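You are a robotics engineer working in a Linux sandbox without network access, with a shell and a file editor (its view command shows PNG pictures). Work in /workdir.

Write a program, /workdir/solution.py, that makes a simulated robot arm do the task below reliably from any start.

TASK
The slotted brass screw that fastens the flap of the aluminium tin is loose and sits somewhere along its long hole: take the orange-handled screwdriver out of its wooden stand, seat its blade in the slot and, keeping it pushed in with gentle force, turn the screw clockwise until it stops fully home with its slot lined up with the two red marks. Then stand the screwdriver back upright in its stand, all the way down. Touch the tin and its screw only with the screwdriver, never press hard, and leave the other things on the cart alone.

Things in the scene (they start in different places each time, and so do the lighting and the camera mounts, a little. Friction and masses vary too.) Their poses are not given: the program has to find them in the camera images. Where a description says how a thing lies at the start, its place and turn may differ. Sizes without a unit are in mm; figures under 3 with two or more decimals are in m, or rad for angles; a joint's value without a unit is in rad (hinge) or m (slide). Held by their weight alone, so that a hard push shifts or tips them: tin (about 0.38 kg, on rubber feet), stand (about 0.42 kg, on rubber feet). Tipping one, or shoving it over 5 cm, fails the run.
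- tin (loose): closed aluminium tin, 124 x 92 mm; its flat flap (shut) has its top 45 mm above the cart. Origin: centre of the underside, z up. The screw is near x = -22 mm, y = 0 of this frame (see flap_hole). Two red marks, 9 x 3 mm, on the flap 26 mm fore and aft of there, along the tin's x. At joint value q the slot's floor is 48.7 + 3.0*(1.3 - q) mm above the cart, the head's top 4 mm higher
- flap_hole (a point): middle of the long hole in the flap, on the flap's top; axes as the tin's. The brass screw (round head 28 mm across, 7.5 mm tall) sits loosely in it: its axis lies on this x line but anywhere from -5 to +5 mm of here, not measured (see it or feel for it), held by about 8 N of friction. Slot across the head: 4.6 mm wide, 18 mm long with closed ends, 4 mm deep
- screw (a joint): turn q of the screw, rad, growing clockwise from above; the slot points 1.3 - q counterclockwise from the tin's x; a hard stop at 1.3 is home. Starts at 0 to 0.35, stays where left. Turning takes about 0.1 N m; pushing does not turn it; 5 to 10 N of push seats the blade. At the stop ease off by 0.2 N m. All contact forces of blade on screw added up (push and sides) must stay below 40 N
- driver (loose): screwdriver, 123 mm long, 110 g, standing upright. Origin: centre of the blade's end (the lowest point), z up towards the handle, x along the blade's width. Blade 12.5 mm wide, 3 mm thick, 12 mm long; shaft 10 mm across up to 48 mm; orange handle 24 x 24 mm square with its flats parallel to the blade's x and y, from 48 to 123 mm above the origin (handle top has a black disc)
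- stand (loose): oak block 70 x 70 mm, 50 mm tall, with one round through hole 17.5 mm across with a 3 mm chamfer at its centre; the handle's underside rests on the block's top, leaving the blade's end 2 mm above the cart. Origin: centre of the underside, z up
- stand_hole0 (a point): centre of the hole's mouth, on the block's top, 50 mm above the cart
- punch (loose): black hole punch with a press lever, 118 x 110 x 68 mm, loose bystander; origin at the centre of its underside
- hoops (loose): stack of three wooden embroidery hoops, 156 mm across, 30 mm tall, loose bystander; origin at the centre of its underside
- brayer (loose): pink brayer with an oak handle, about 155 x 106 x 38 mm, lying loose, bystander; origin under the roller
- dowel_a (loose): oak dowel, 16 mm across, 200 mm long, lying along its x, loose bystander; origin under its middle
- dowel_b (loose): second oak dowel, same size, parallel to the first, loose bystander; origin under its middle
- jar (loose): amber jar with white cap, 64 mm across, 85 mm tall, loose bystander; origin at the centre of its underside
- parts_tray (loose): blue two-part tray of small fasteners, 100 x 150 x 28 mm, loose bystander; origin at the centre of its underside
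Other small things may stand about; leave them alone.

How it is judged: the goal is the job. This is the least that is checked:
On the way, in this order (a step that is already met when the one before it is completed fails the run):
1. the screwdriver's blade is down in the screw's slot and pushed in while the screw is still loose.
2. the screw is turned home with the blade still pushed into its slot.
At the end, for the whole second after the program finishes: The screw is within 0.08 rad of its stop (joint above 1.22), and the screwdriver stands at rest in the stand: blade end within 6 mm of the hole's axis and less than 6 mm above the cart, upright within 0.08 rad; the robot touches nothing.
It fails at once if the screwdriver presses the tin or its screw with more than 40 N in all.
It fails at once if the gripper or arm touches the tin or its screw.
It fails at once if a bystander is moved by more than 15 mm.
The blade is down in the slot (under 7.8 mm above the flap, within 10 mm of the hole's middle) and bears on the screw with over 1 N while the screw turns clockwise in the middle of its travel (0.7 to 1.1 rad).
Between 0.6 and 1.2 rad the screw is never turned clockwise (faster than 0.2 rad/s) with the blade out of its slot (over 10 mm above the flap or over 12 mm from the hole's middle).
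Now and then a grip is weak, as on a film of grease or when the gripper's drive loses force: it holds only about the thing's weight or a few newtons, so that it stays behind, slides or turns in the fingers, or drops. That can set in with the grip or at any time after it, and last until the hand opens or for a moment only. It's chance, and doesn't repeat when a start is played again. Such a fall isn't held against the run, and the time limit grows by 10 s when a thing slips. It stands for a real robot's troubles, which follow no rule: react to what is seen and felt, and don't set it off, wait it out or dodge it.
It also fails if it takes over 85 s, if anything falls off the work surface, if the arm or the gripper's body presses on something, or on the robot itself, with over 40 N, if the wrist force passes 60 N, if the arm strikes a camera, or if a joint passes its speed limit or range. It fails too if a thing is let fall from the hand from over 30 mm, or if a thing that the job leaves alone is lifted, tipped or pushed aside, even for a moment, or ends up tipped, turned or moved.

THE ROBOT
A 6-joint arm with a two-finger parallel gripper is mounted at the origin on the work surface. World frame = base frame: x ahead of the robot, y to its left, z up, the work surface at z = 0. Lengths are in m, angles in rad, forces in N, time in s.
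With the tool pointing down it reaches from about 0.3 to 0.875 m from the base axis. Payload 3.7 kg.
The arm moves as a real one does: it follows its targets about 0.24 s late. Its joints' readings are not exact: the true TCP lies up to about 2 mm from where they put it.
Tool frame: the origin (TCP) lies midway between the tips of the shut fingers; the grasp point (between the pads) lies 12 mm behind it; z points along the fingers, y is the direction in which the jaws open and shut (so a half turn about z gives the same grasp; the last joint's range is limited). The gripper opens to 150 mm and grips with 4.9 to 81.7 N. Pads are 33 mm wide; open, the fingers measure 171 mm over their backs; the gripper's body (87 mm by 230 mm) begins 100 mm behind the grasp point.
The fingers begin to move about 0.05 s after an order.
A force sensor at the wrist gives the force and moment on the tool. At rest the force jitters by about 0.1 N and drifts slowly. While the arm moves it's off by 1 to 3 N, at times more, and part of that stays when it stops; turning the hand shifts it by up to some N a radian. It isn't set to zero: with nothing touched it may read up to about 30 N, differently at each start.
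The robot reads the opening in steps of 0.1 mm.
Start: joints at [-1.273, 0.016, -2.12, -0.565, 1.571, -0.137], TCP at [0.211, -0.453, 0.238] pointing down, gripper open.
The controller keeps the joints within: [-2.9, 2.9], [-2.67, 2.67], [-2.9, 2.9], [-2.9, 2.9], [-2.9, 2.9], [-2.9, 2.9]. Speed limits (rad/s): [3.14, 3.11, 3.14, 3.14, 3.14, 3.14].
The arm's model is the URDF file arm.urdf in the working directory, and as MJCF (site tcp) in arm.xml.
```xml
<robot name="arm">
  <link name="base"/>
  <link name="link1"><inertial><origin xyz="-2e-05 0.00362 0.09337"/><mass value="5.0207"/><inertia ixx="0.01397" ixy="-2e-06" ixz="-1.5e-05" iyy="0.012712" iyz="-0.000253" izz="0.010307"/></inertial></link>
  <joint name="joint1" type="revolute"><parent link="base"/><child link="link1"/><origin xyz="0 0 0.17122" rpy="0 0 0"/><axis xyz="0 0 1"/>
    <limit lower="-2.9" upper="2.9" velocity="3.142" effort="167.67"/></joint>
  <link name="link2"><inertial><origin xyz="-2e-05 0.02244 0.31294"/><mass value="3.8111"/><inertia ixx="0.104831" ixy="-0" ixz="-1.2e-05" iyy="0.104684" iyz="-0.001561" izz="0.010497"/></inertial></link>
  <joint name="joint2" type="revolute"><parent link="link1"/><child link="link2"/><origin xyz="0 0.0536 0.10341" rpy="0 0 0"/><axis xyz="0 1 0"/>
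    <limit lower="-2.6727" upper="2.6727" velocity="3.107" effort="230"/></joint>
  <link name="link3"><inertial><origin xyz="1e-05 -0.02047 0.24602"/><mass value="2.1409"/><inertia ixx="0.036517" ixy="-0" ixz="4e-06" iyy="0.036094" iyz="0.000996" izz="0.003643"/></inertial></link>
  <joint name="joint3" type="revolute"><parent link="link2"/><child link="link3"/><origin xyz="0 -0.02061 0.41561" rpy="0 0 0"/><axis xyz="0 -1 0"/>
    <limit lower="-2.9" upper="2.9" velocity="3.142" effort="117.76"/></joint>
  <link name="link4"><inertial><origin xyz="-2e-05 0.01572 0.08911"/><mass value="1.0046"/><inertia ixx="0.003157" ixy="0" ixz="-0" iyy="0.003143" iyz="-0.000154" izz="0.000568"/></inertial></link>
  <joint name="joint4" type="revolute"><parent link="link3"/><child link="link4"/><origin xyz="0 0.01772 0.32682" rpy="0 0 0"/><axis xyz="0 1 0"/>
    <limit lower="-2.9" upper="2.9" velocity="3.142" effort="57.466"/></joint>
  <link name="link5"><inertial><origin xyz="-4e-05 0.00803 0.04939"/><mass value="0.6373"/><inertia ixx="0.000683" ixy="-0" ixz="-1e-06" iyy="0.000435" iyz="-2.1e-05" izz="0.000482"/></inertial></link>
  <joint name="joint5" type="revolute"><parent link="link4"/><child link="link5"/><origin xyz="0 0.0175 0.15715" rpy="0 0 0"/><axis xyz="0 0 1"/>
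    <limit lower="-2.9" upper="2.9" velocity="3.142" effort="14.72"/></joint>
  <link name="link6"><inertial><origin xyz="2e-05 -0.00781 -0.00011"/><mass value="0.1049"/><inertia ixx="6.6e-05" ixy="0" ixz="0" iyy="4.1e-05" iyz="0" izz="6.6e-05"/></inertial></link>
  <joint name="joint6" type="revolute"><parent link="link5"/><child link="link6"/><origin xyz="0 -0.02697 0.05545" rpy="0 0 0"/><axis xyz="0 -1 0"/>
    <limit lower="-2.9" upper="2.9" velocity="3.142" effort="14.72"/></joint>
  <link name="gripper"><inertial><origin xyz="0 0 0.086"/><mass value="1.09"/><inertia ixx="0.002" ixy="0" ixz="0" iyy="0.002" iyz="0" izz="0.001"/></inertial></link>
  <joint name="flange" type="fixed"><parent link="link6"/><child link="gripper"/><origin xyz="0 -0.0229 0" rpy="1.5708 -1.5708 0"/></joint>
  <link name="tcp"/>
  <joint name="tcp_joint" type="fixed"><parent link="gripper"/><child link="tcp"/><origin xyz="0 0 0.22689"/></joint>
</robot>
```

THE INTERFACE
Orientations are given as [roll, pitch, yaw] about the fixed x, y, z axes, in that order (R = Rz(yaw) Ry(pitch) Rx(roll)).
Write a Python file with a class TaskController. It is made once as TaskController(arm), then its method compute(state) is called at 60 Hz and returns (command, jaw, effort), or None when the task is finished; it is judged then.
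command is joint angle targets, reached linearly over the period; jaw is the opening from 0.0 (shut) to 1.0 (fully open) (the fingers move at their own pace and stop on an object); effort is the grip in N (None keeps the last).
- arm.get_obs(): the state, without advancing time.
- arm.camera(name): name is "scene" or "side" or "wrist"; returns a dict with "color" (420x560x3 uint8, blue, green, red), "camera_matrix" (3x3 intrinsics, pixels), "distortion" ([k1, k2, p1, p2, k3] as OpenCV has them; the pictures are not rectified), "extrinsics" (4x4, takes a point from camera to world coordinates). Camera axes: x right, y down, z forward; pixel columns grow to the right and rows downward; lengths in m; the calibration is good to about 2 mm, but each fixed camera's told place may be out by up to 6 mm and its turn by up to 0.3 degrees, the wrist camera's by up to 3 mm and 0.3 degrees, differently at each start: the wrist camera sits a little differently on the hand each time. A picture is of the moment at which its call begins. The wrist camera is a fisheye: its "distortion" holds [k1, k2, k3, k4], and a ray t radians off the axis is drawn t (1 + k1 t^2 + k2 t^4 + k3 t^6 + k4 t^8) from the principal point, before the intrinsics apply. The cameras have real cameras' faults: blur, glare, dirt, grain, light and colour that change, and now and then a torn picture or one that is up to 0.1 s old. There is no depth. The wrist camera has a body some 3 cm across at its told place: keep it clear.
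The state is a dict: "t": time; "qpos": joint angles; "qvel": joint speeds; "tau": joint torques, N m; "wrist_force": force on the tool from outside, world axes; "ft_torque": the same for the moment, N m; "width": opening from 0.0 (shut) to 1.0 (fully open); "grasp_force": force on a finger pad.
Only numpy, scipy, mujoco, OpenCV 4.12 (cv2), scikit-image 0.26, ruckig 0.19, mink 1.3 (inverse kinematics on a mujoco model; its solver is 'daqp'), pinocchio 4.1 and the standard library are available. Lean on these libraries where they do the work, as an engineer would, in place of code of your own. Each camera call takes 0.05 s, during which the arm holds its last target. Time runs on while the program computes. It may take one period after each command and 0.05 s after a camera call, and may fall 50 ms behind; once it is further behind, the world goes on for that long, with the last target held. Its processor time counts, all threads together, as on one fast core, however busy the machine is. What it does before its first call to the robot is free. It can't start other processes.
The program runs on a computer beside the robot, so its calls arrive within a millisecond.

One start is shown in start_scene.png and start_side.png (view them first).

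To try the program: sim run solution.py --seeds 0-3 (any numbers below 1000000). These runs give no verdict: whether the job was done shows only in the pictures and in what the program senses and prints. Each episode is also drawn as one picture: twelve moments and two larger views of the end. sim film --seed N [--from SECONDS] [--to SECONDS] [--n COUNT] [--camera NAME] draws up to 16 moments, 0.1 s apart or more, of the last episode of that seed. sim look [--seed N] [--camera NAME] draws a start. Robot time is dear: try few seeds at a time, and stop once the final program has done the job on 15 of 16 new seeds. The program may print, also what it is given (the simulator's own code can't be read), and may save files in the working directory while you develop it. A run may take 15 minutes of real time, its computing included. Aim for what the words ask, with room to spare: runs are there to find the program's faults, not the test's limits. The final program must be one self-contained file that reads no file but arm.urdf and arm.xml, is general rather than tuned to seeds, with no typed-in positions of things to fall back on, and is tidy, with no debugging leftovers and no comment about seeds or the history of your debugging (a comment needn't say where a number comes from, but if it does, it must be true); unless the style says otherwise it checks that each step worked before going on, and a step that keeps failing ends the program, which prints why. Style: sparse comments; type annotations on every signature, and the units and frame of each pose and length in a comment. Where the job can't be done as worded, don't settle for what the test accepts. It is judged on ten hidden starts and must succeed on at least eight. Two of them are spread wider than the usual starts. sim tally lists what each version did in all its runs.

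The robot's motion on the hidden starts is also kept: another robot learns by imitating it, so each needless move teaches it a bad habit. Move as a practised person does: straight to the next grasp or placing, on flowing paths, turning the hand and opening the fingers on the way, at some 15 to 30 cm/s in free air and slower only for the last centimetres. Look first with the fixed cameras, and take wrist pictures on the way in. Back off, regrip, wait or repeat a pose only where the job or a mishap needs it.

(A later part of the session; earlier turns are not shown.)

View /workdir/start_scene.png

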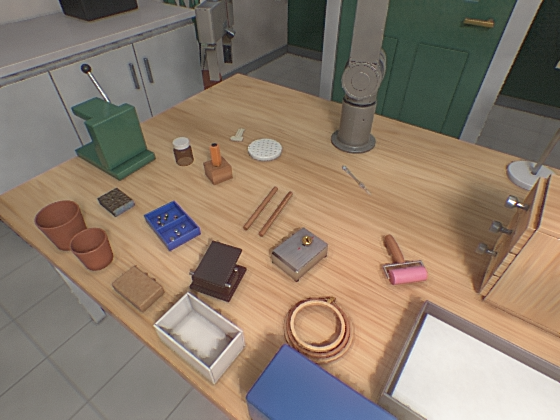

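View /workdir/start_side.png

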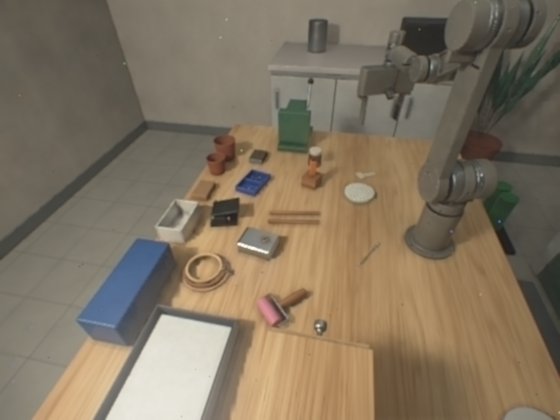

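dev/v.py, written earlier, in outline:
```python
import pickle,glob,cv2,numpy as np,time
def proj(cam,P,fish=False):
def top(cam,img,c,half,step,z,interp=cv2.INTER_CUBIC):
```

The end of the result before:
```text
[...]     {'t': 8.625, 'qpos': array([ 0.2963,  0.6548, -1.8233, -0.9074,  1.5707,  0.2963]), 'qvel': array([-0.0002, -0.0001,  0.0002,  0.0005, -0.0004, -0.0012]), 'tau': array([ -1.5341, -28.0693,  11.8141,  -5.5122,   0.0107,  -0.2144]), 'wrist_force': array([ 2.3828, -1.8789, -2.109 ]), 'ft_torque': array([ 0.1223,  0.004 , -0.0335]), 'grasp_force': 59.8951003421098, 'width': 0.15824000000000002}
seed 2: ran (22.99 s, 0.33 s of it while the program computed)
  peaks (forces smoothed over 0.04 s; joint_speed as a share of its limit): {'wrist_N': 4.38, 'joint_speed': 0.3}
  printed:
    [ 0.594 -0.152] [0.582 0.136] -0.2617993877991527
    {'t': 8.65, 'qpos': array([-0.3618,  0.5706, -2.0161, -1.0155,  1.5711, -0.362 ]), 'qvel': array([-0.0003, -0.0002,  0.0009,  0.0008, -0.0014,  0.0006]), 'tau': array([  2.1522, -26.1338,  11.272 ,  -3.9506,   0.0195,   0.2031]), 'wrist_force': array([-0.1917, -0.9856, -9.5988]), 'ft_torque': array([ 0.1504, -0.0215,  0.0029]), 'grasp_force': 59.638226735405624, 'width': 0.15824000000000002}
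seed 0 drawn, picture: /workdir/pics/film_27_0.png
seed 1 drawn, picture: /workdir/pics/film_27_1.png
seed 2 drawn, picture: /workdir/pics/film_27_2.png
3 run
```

```bash
cd /workdir; python3 -c "import matplotlib" ; cat > dev/s1.py <<'E'
import sys;sys.path.insert(0,'/workdir/dev')
from v import *
L=[];F=[]
for f in sorted(glob.glob('data/ex_*.pkl')):
    log,pics=pickle.load(open(f,'rb'))
    for tag in ['in','in2','held','up','near','over']:
        c=[p for p in pics if p['tag']==tag and p['name']=='wrist'][-1]
        if len(F)<6:F.append(c['color'])
        im=c['color'][160:290,215:315]
        L.append(cv2.resize(cv2.convertScaleAbs(im,alpha=110/im.mean()),None,fx=3.2,fy=3.2,interpolation=cv2.INTER_CUBIC))
cv2.imwrite('pics/a.png',tile(L,6));cv2.imwrite('pics/b.png',tile(F,3))
E
python3 dev/s1.py
```

View /workdir/pics/a.png

View /workdir/pics/b.png

View /workdir/pics/film_27_0.png

```text
Traceback (most recent call last):
  File "<string>", line 1, in <module>
    import matplotlib
ModuleNotFoundError: No module named 'matplotlib'
```

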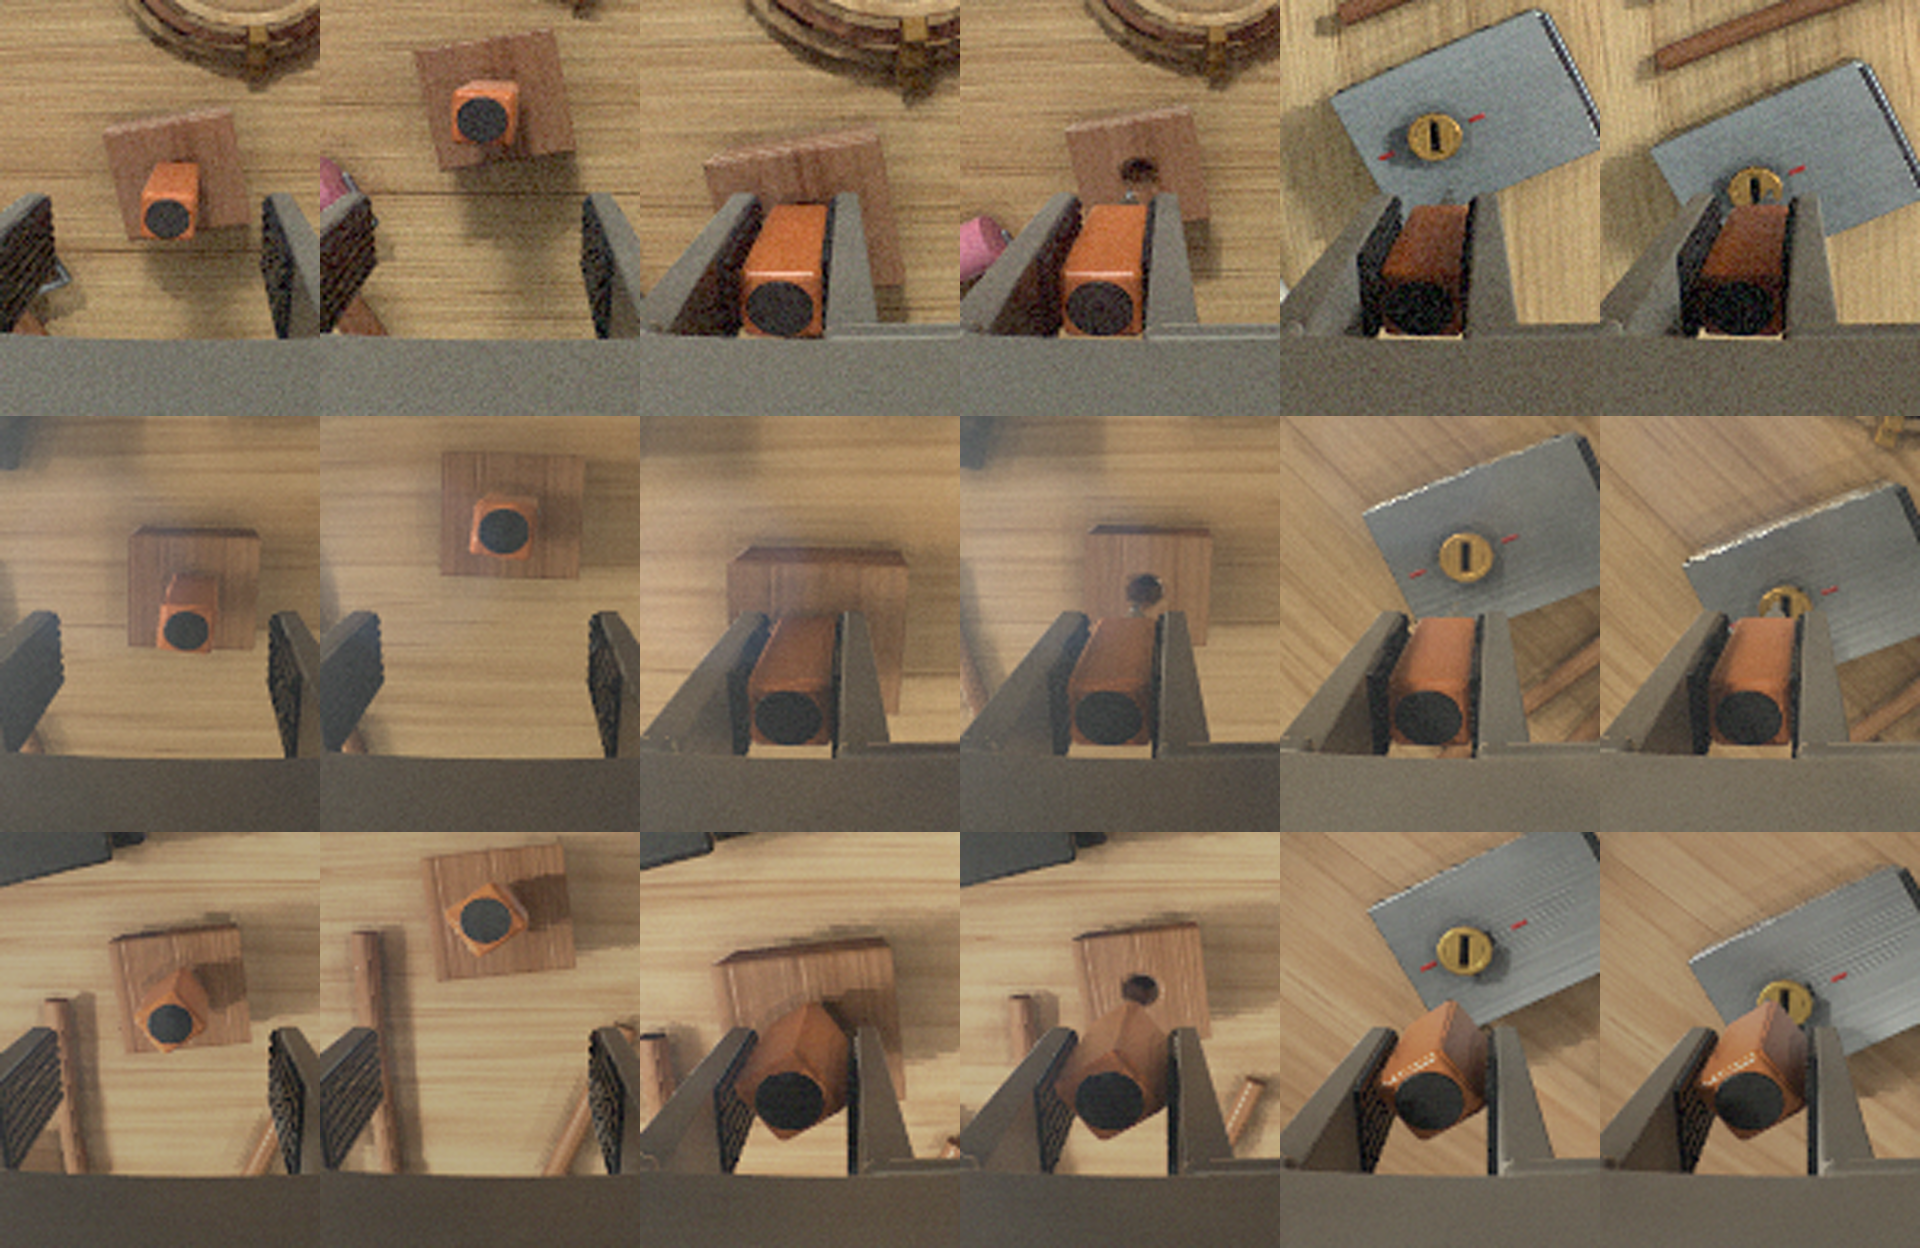

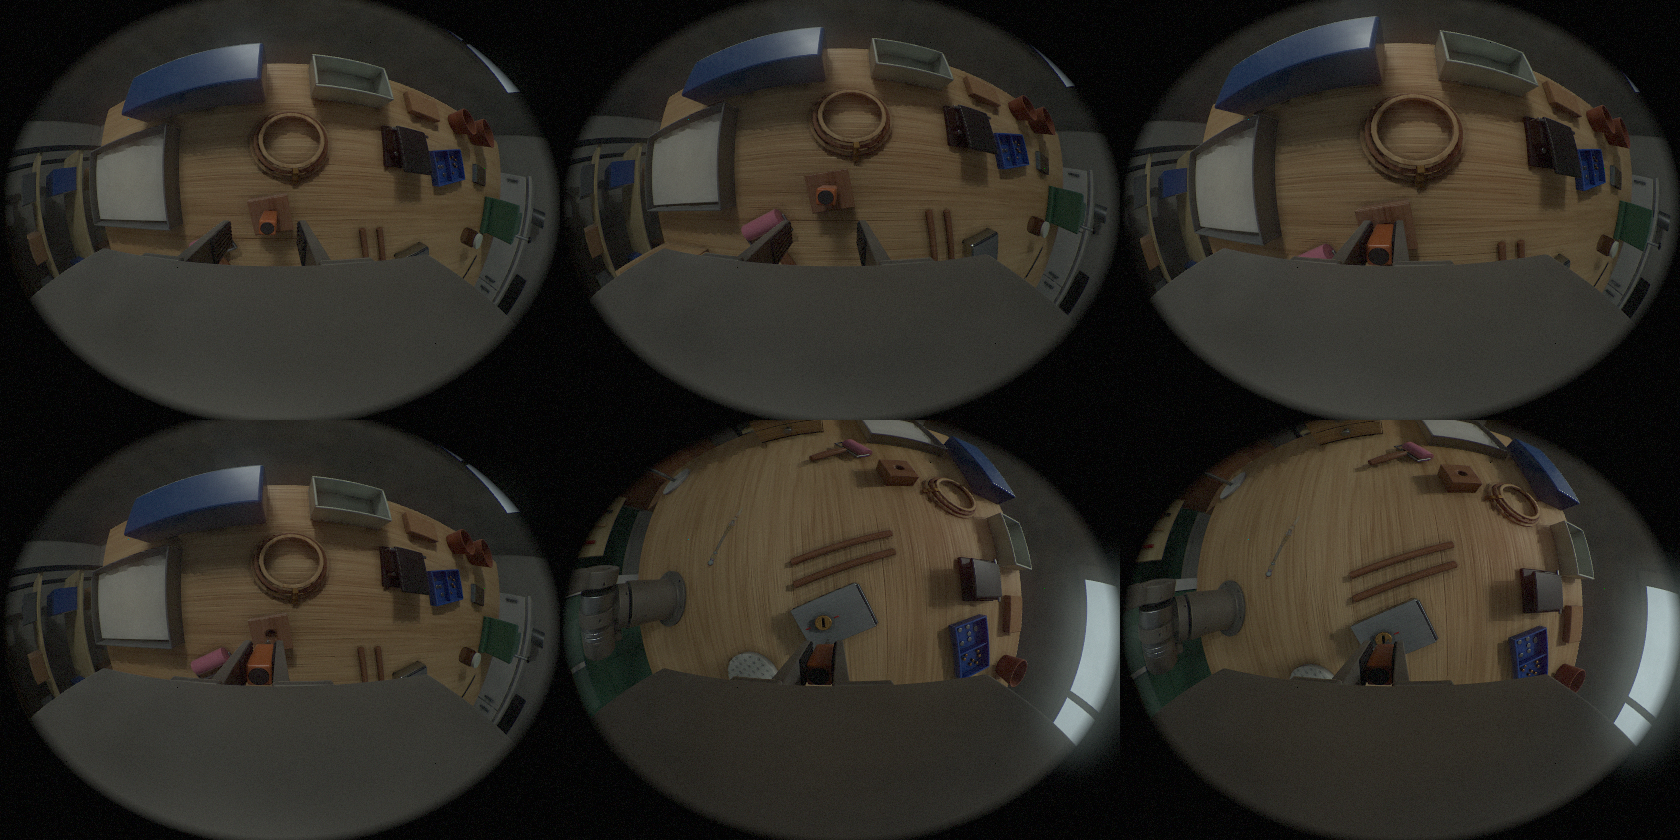

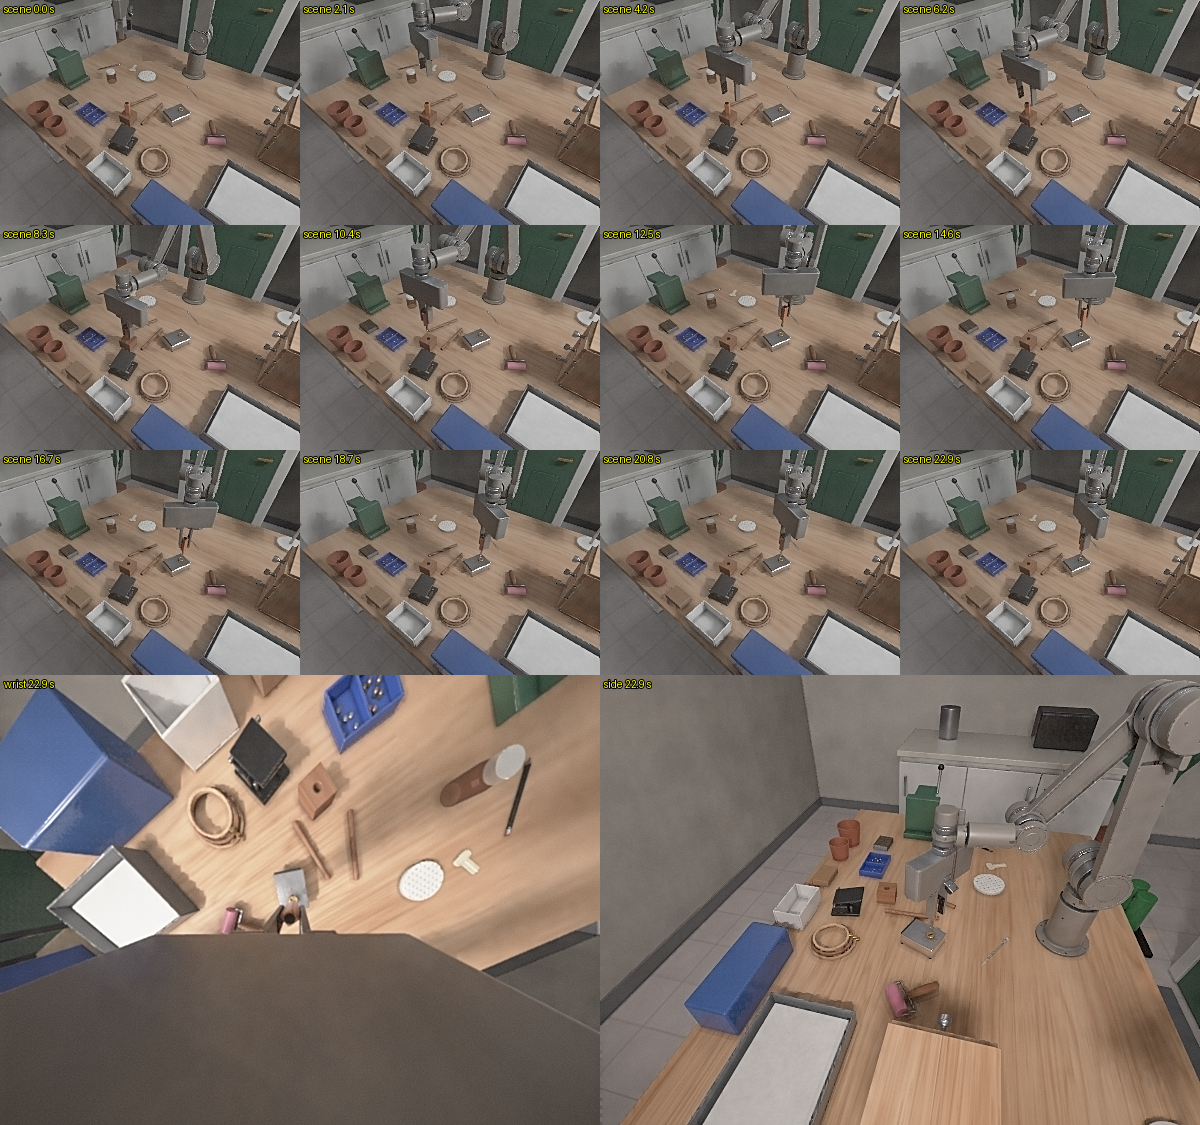

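```bash
cd /workdir; cat >> dev/v.py <<'E'
def plot(t,series,w=1800,h=220):
    out=[]
    for name,Y in series:
        Y=np.asarray(Y,float).reshape(len(t),-1);im=np.full((h,w,3),255,np.uint8);lo,hi=np.nanmin(Y),np.nanmax(Y)+1e-9
        X=(t-t[0])/(t[-1]-t[0])*(w-80)+70
        st=10**np.floor(np.log10((hi-lo)/2));st*= 1 if (hi-lo)/st<8 else 2
        for v in np.arange(np.ceil(lo/st)*st,hi,st):
            y=int(h-10-(v-lo)/(hi-lo)*(h-25));cv2.line(im,(70,y),(w,y),(225,)*3);cv2.putText(im,'%.4g'%round(v,8),(2,y+4),0,.4,(0,0,0))
        for v in np.arange(np.ceil(t[0]),t[-1]):
            x=int(np.interp(v,t,X));cv2.line(im,(x,0),(x,h),(225,)*3);cv2.putText(im,'%d'%v,(x,h-1),0,.35,(0,0,0))
        for k in range(Y.shape[1]):
            cv2.polylines(im,[np.c_[X,h-10-(Y[:,k]-lo)/(hi-lo)*(h-25)].astype(np.int32)],False,[(0,0,220),(0,150,0),(220,0,0),(0,0,0),(200,0,200),(0,160,200)][k],1,cv2.LINE_AA)
        cv2.putText(im,name,(80,12),0,.5,(0,0,0));out.append(im)
    return np.vstack(out)
E
cat > dev/s2.py <<'E'
import sys;sys.path.insert(0,'/workdir/dev')
from v import *
L=[];F=[]
for f in sorted(glob.glob('data/ex_*.pkl')):
    log,pics=pickle.load(open(f,'rb'));G=lambda k:np.array([l[k] for l in log]);t=G('t')
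    for tag in ['up','over']:
      for n in ['scene','side']:
        c=[p for p in pics if p['tag']==tag and p['name']==n][-1]
        p=G('p')[np.searchsorted(t,c['t'])-1]-[0,0,.05];u=proj(c,p)
        L.append(cv2.resize(cv2.getRectSubPix(c['color'],(50,50),tuple(map(float,u))),None,fx=8,fy=8,interpolation=cv2.INTER_CUBIC))
    F.append(plot(t,[('p',G('p')-G('p')[-1]),('F',G('wrist_force')-G('wrist_force')[0]),('M',G('ft_torque')-G('ft_torque')[0])],h=190))
    i=np.where(abs(np.diff(G('x')[:,2])-.002)<1e-5)[0][-1]
    print(np.round((G('p')[i:i+45:2,2]-G('p')[i,2])*1e3,2), np.round((G('p')[i]-G('x')[i,:3])*1e3,2))
    i=np.where(abs(np.diff(G('x')[:,3])-.02)<1e-5)[0][-1]
    print(np.round((G('qpos')[i:i+45:2,5]-G('qpos')[i,5])*1e3,1))
    print(G('qpos')[-20:].std(0), G('ft_torque')[-20:].std(0),G('tau')[-20:].std(0))
    w=G('width');i=np.argmax(w<.49);print(np.round(w[i:i+40:2]*150,1))
cv2.imwrite('pics/a.png',tile(L,4));cv2.imwrite('pics/b.png',np.vstack(F))
E
python3 dev/s2.py
```

View /workdir/pics/a.png

View /workdir/pics/b.png

```text
[ 0.    0.    0.   -0.    0.   -0.06 -0.14 -0.08  0.12  0.42  0.73  1.02
  1.24  1.41  1.54  1.63  1.7   1.75  1.79  1.82  1.85  1.88  1.9 ] [0.01 0.01 0.  ]
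[  0.    0.    0.   -0.5  -3.   -5.9  -8.1 -10.1 -11.9 -13.5 -14.7 -15.8
 -16.6 -17.3 -17.9 -18.3 -18.7 -18.9 -19.2 -19.3 -19.5 -19.6 -19.7]
[1.41340811e-06 2.10333897e-06 1.37177674e-06 1.57938418e-06
 1.50877332e-06 1.35249738e-04] [0.00945404 0.00763973 0.00760465] [0.01602065 0.00958566 0.01182928 0.01151623 0.01489369 0.01193499]
[73.  69.  64.1 58.7 53.  47.2 41.3 35.5 29.5 23.9 23.7 23.7 23.7 23.7
 23.7 23.7 23.7 23.7 23.7 23.7]
[ 0.    0.01 -0.   -0.04 -0.09 -0.13 -0.14 -0.06  0.11  0.33  0.59  0.84
  1.07  1.26  1.41  1.53  1.63  1.7   1.75  1.8   1.83  1.86  1.88] [-0.  0. -0.]
[  0.   -0.    0.   -0.5  -3.   -5.9  -8.1 -10.1 -11.9 -13.5 -14.7 -15.8
 -16.6 -17.3 -17.9 -18.3 -18.7 -18.9 -19.2 -19.3 -19.5 -19.6 -19.7]
[2.03410043e-06 1.34449609e-06 2.09326273e-06 1.24567720e-06
 1.56620445e-06 1.35642271e-04] [0.00857569 0.00721585 0.00599009] [0.01431495 0.0141559  0.01525521 0.01391757 0.01369663 0.01400208]
[73.  69.  64.1 58.7 53.  47.2 41.3 35.5 29.5 24.  23.7 23.7 23.7 23.7
 23.7 23.7 23.7 23.7 23.7 23.7]
[0.   0.   0.   0.05 0.18 0.29 0.39 0.54 0.75 0.97 1.18 1.36 1.5  1.61
 1.7  1.76 1.81 1.85 1.87 1.9  1.91 1.93 1.94] [-0. -0.  0.]
[  0.    0.    0.   -0.5  -3.   -5.9  -8.1 -10.1 -11.9 -13.5 -14.7 -15.8
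 -16.6 -17.3 -17.9 -18.3 -18.7 -18.9 -19.2 -19.3 -19.5 -19.6 -19.7]
[1.05252181e-06 1.53474371e-06 1.63118390e-06 1.36254295e-06
 1.61594666e-06 1.36136525e-04] [0.00607795 0.0086907  0.00740708] [0.01280172 0.01337335 0.01167007 0.01299278 0.01428082 0.01481663]
[73.  69.  64.1 58.7 53.  47.2 41.3 35.5 31.5 31.3 31.3 31.3 31.3 31.3
 31.3 31.3 31.3 31.3 31.3 31.3]
```

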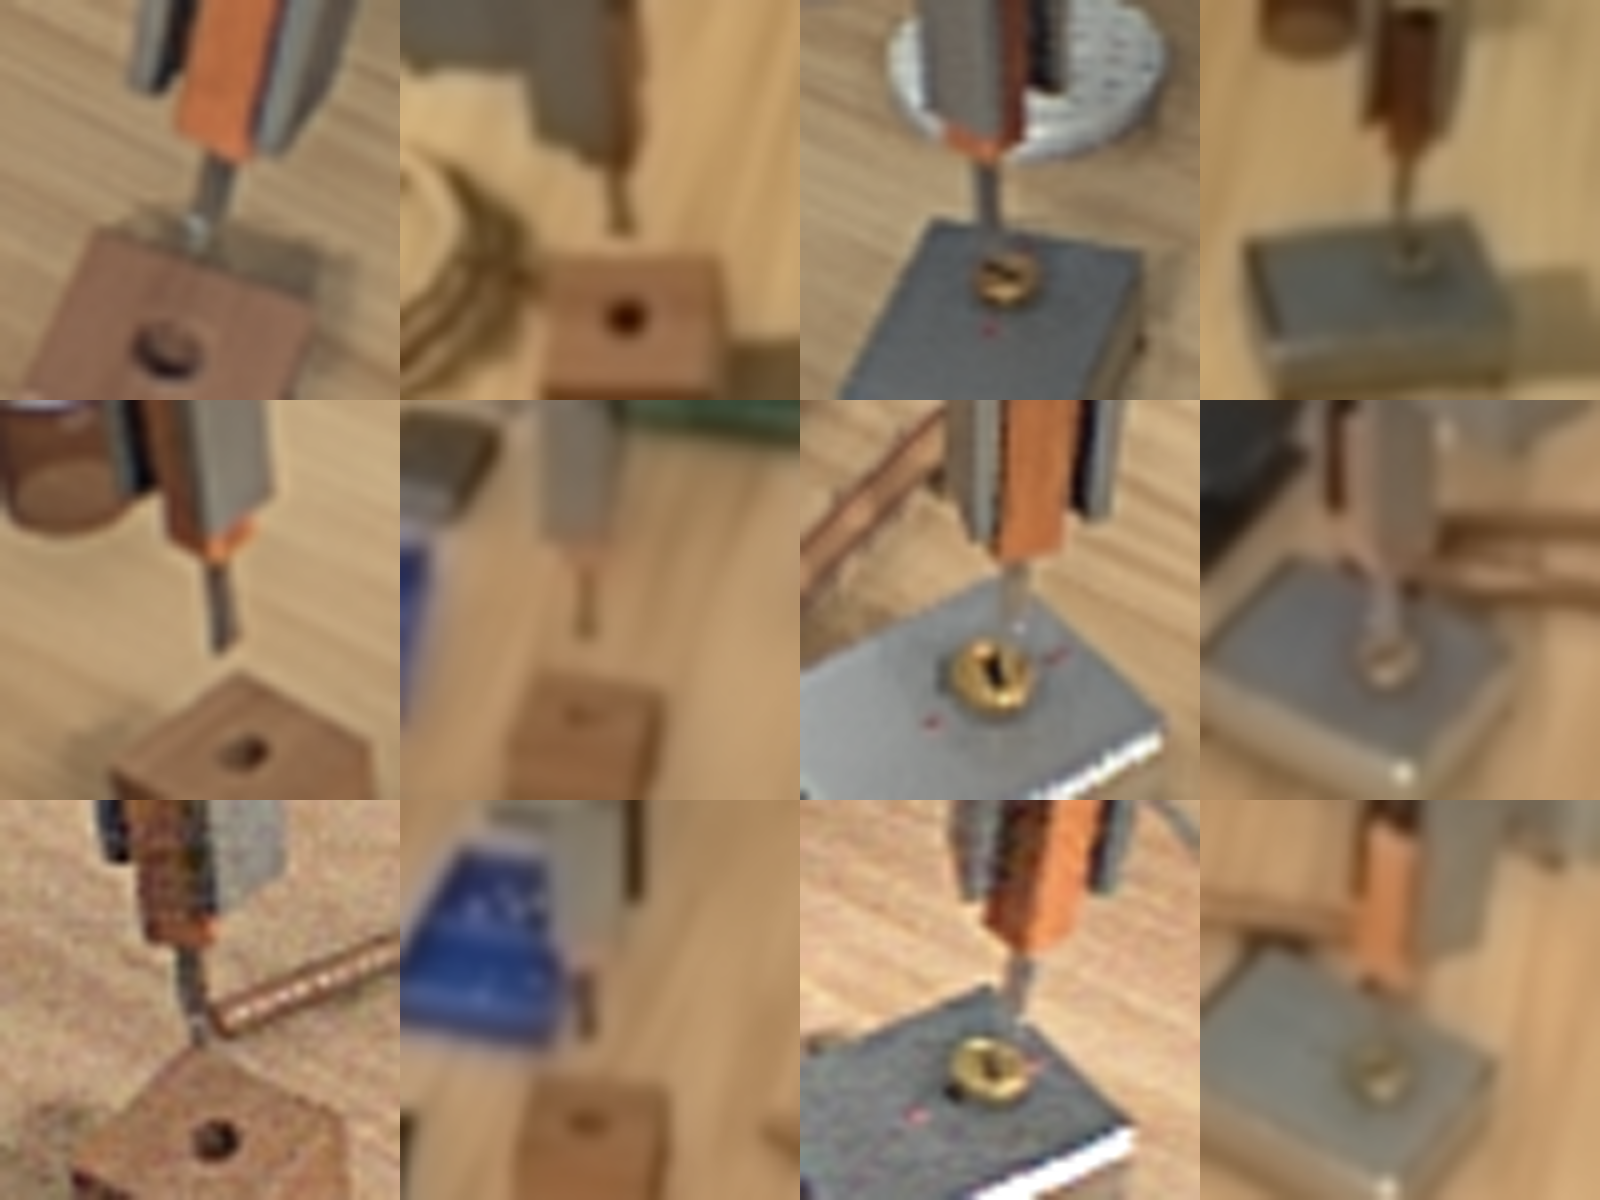

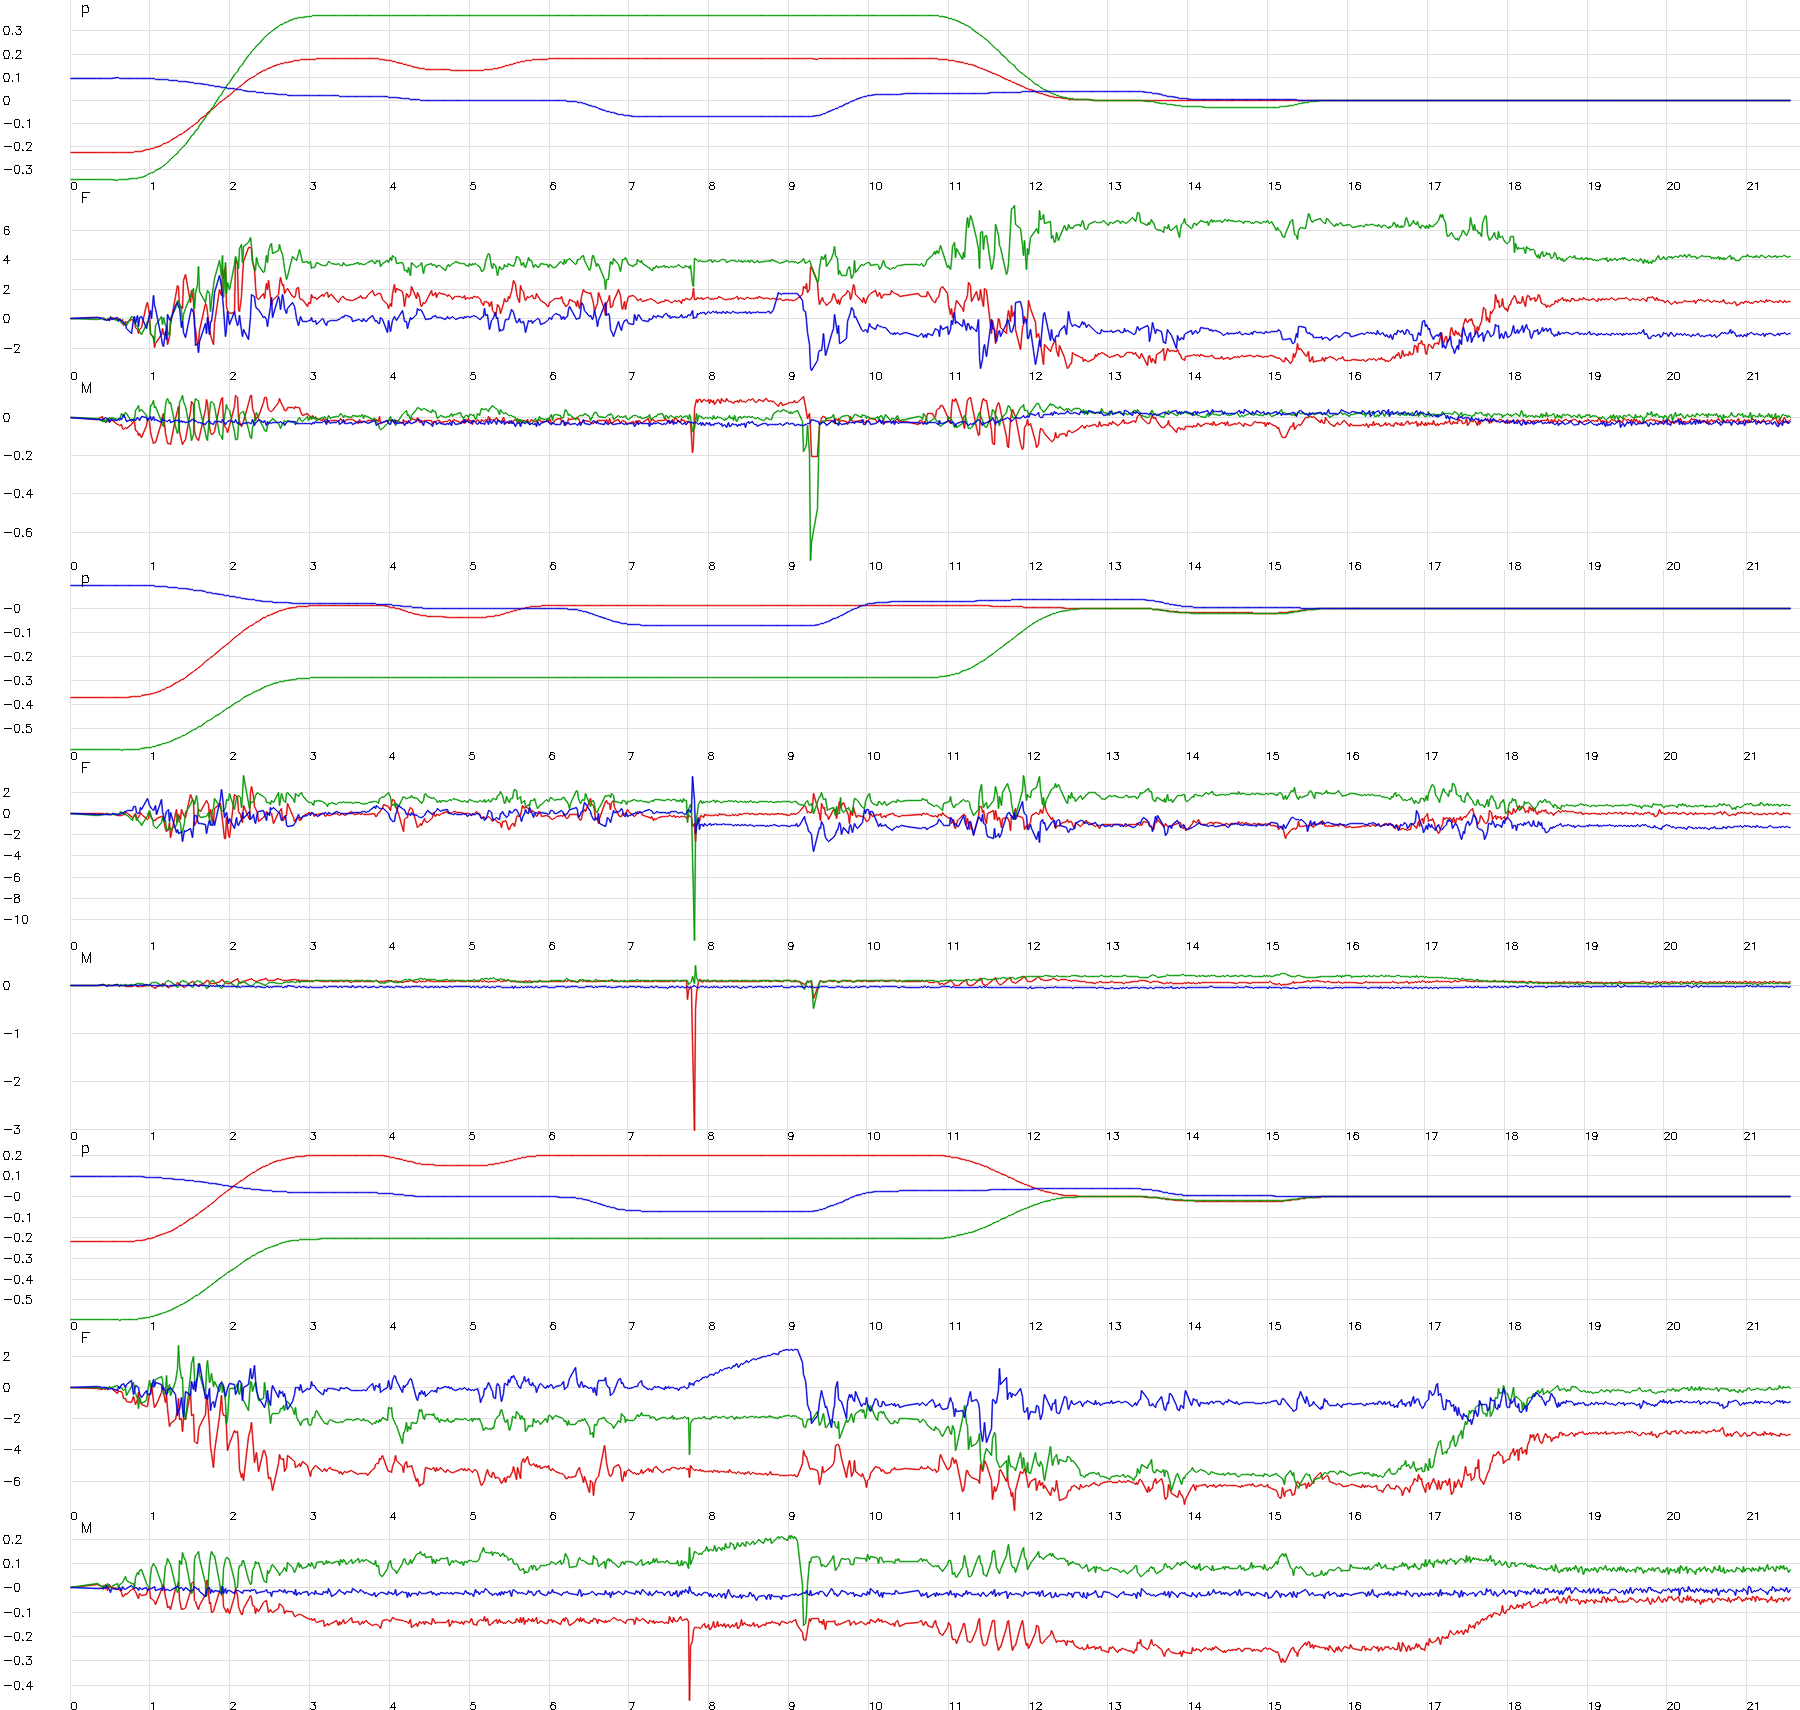

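```bash
cd /workdir; cat > dev/idn.py <<'E'
import sys;sys.path.insert(0,'/workdir/dev')
from v import *
from scipy import signal,optimize
np.set_printoptions(precision=4,suppress=True)
for f in sorted(glob.glob('data/ex_*.pkl')):
    log,pics=pickle.load(open(f,'rb'));G=lambda k:np.array([l[k] for l in log]);t=G('t');c=G('cmd');q=G('qpos')
    print(np.unique(np.round(np.diff(t),4),return_counts=True))
    tt=np.arange(t[0],t[-1],.002)
    kt=np.c_[t,t+1/60-1e-5].ravel()
    for j in range(6):
        kv=np.c_[np.r_[c[0,j],c[:-1,j]],c[:,j]].ravel();u=np.interp(tt,kt,kv)-c[0,j]
        def r(p):
            y=np.interp(tt-p[0],tt,u)
            for T in p[1:]:
                a=np.exp(-.002/T);y=signal.lfilter([1-a],[1,-a],y)
            return np.interp(t,tt,y)+c[0,j]-q[:,j]
        s=optimize.least_squares(r,[.08,.14,.02],bounds=(1e-4,1));print(j,s.x,s.x.sum().round(4),abs(s.fun).max().round(5))
E
python3 dev/idn.py
cat > dev/s3.py <<'E'
import sys;sys.path.insert(0,'/workdir/dev')
from v import *
L=[]
for f in sorted(glob.glob('data/ex_*.pkl')):
    log,pics=pickle.load(open(f,'rb'))
    for tags in [['up'],['carry'],['near']]:
        ims=[p['color'] for p in pics if p['tag'] in tags and p['name']=='wrist'][-3 if tags==['up'] else 0:]
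        im=np.mean(ims,0)[205:275,240:290].astype(np.float32)
        L.append(cv2.resize(cv2.convertScaleAbs(im,alpha=110/im.mean()),None,fx=8,fy=8,interpolation=cv2.INTER_CUBIC))
cv2.imwrite('pics/a.png',tile(L,3))
E
python3 dev/s3.py
```

View /workdir/pics/a.png

```text
(array([0.0166, 0.0167, 0.0666, 0.0667, 0.1167, 0.1667, 0.3417]), array([318, 633,  25,  51,   1,   1,   1]))
0 [0.044  0.1065 0.092 ] 0.2425 0.00154
1 [0.0796 0.1362 0.0318] 0.2476 0.00394
2 [0.0704 0.1434 0.0323] 0.2462 0.00336
3 [0.0472 0.1387 0.0603] 0.2461 0.00241
4 [0.08 0.14 0.02] 0.24 0.0007
5 [0.0261 0.1079 0.1079] 0.2418 0.00496
(array([0.0166, 0.0167, 0.0666, 0.0667, 0.1167, 0.1667, 0.35  ]), array([320, 633,  24,  52,   1,   1,   1]))
0 [0.0563 0.1304 0.0546] 0.2413 0.0014
1 [0.0925 0.138  0.0173] 0.2478 0.00297
2 [0.0846 0.1438 0.0169] 0.2453 0.00265
3 [0.0435 0.1364 0.064 ] 0.244 0.00214
4 [0.08 0.14 0.02] 0.24 0.00311
5 [0.0242 0.1184 0.0958] 0.2384 0.00155
(array([0.0166, 0.0167, 0.0666, 0.0667, 0.1167, 0.1667, 0.3417]), array([318, 633,  25,  51,   1,   1,   1]))
0 [0.05   0.1242 0.0676] 0.2418 0.00138
1 [0.0833 0.137  0.0257] 0.2459 0.00331
2 [0.0735 0.1423 0.0279] 0.2437 0.00326
3 [0.0458 0.1377 0.0613] 0.2448 0.00252
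4 [0.08 0.14 0.02] 0.24 0.00012
5 [0.0231 0.1076 0.1076] 0.2383 0.00166
```

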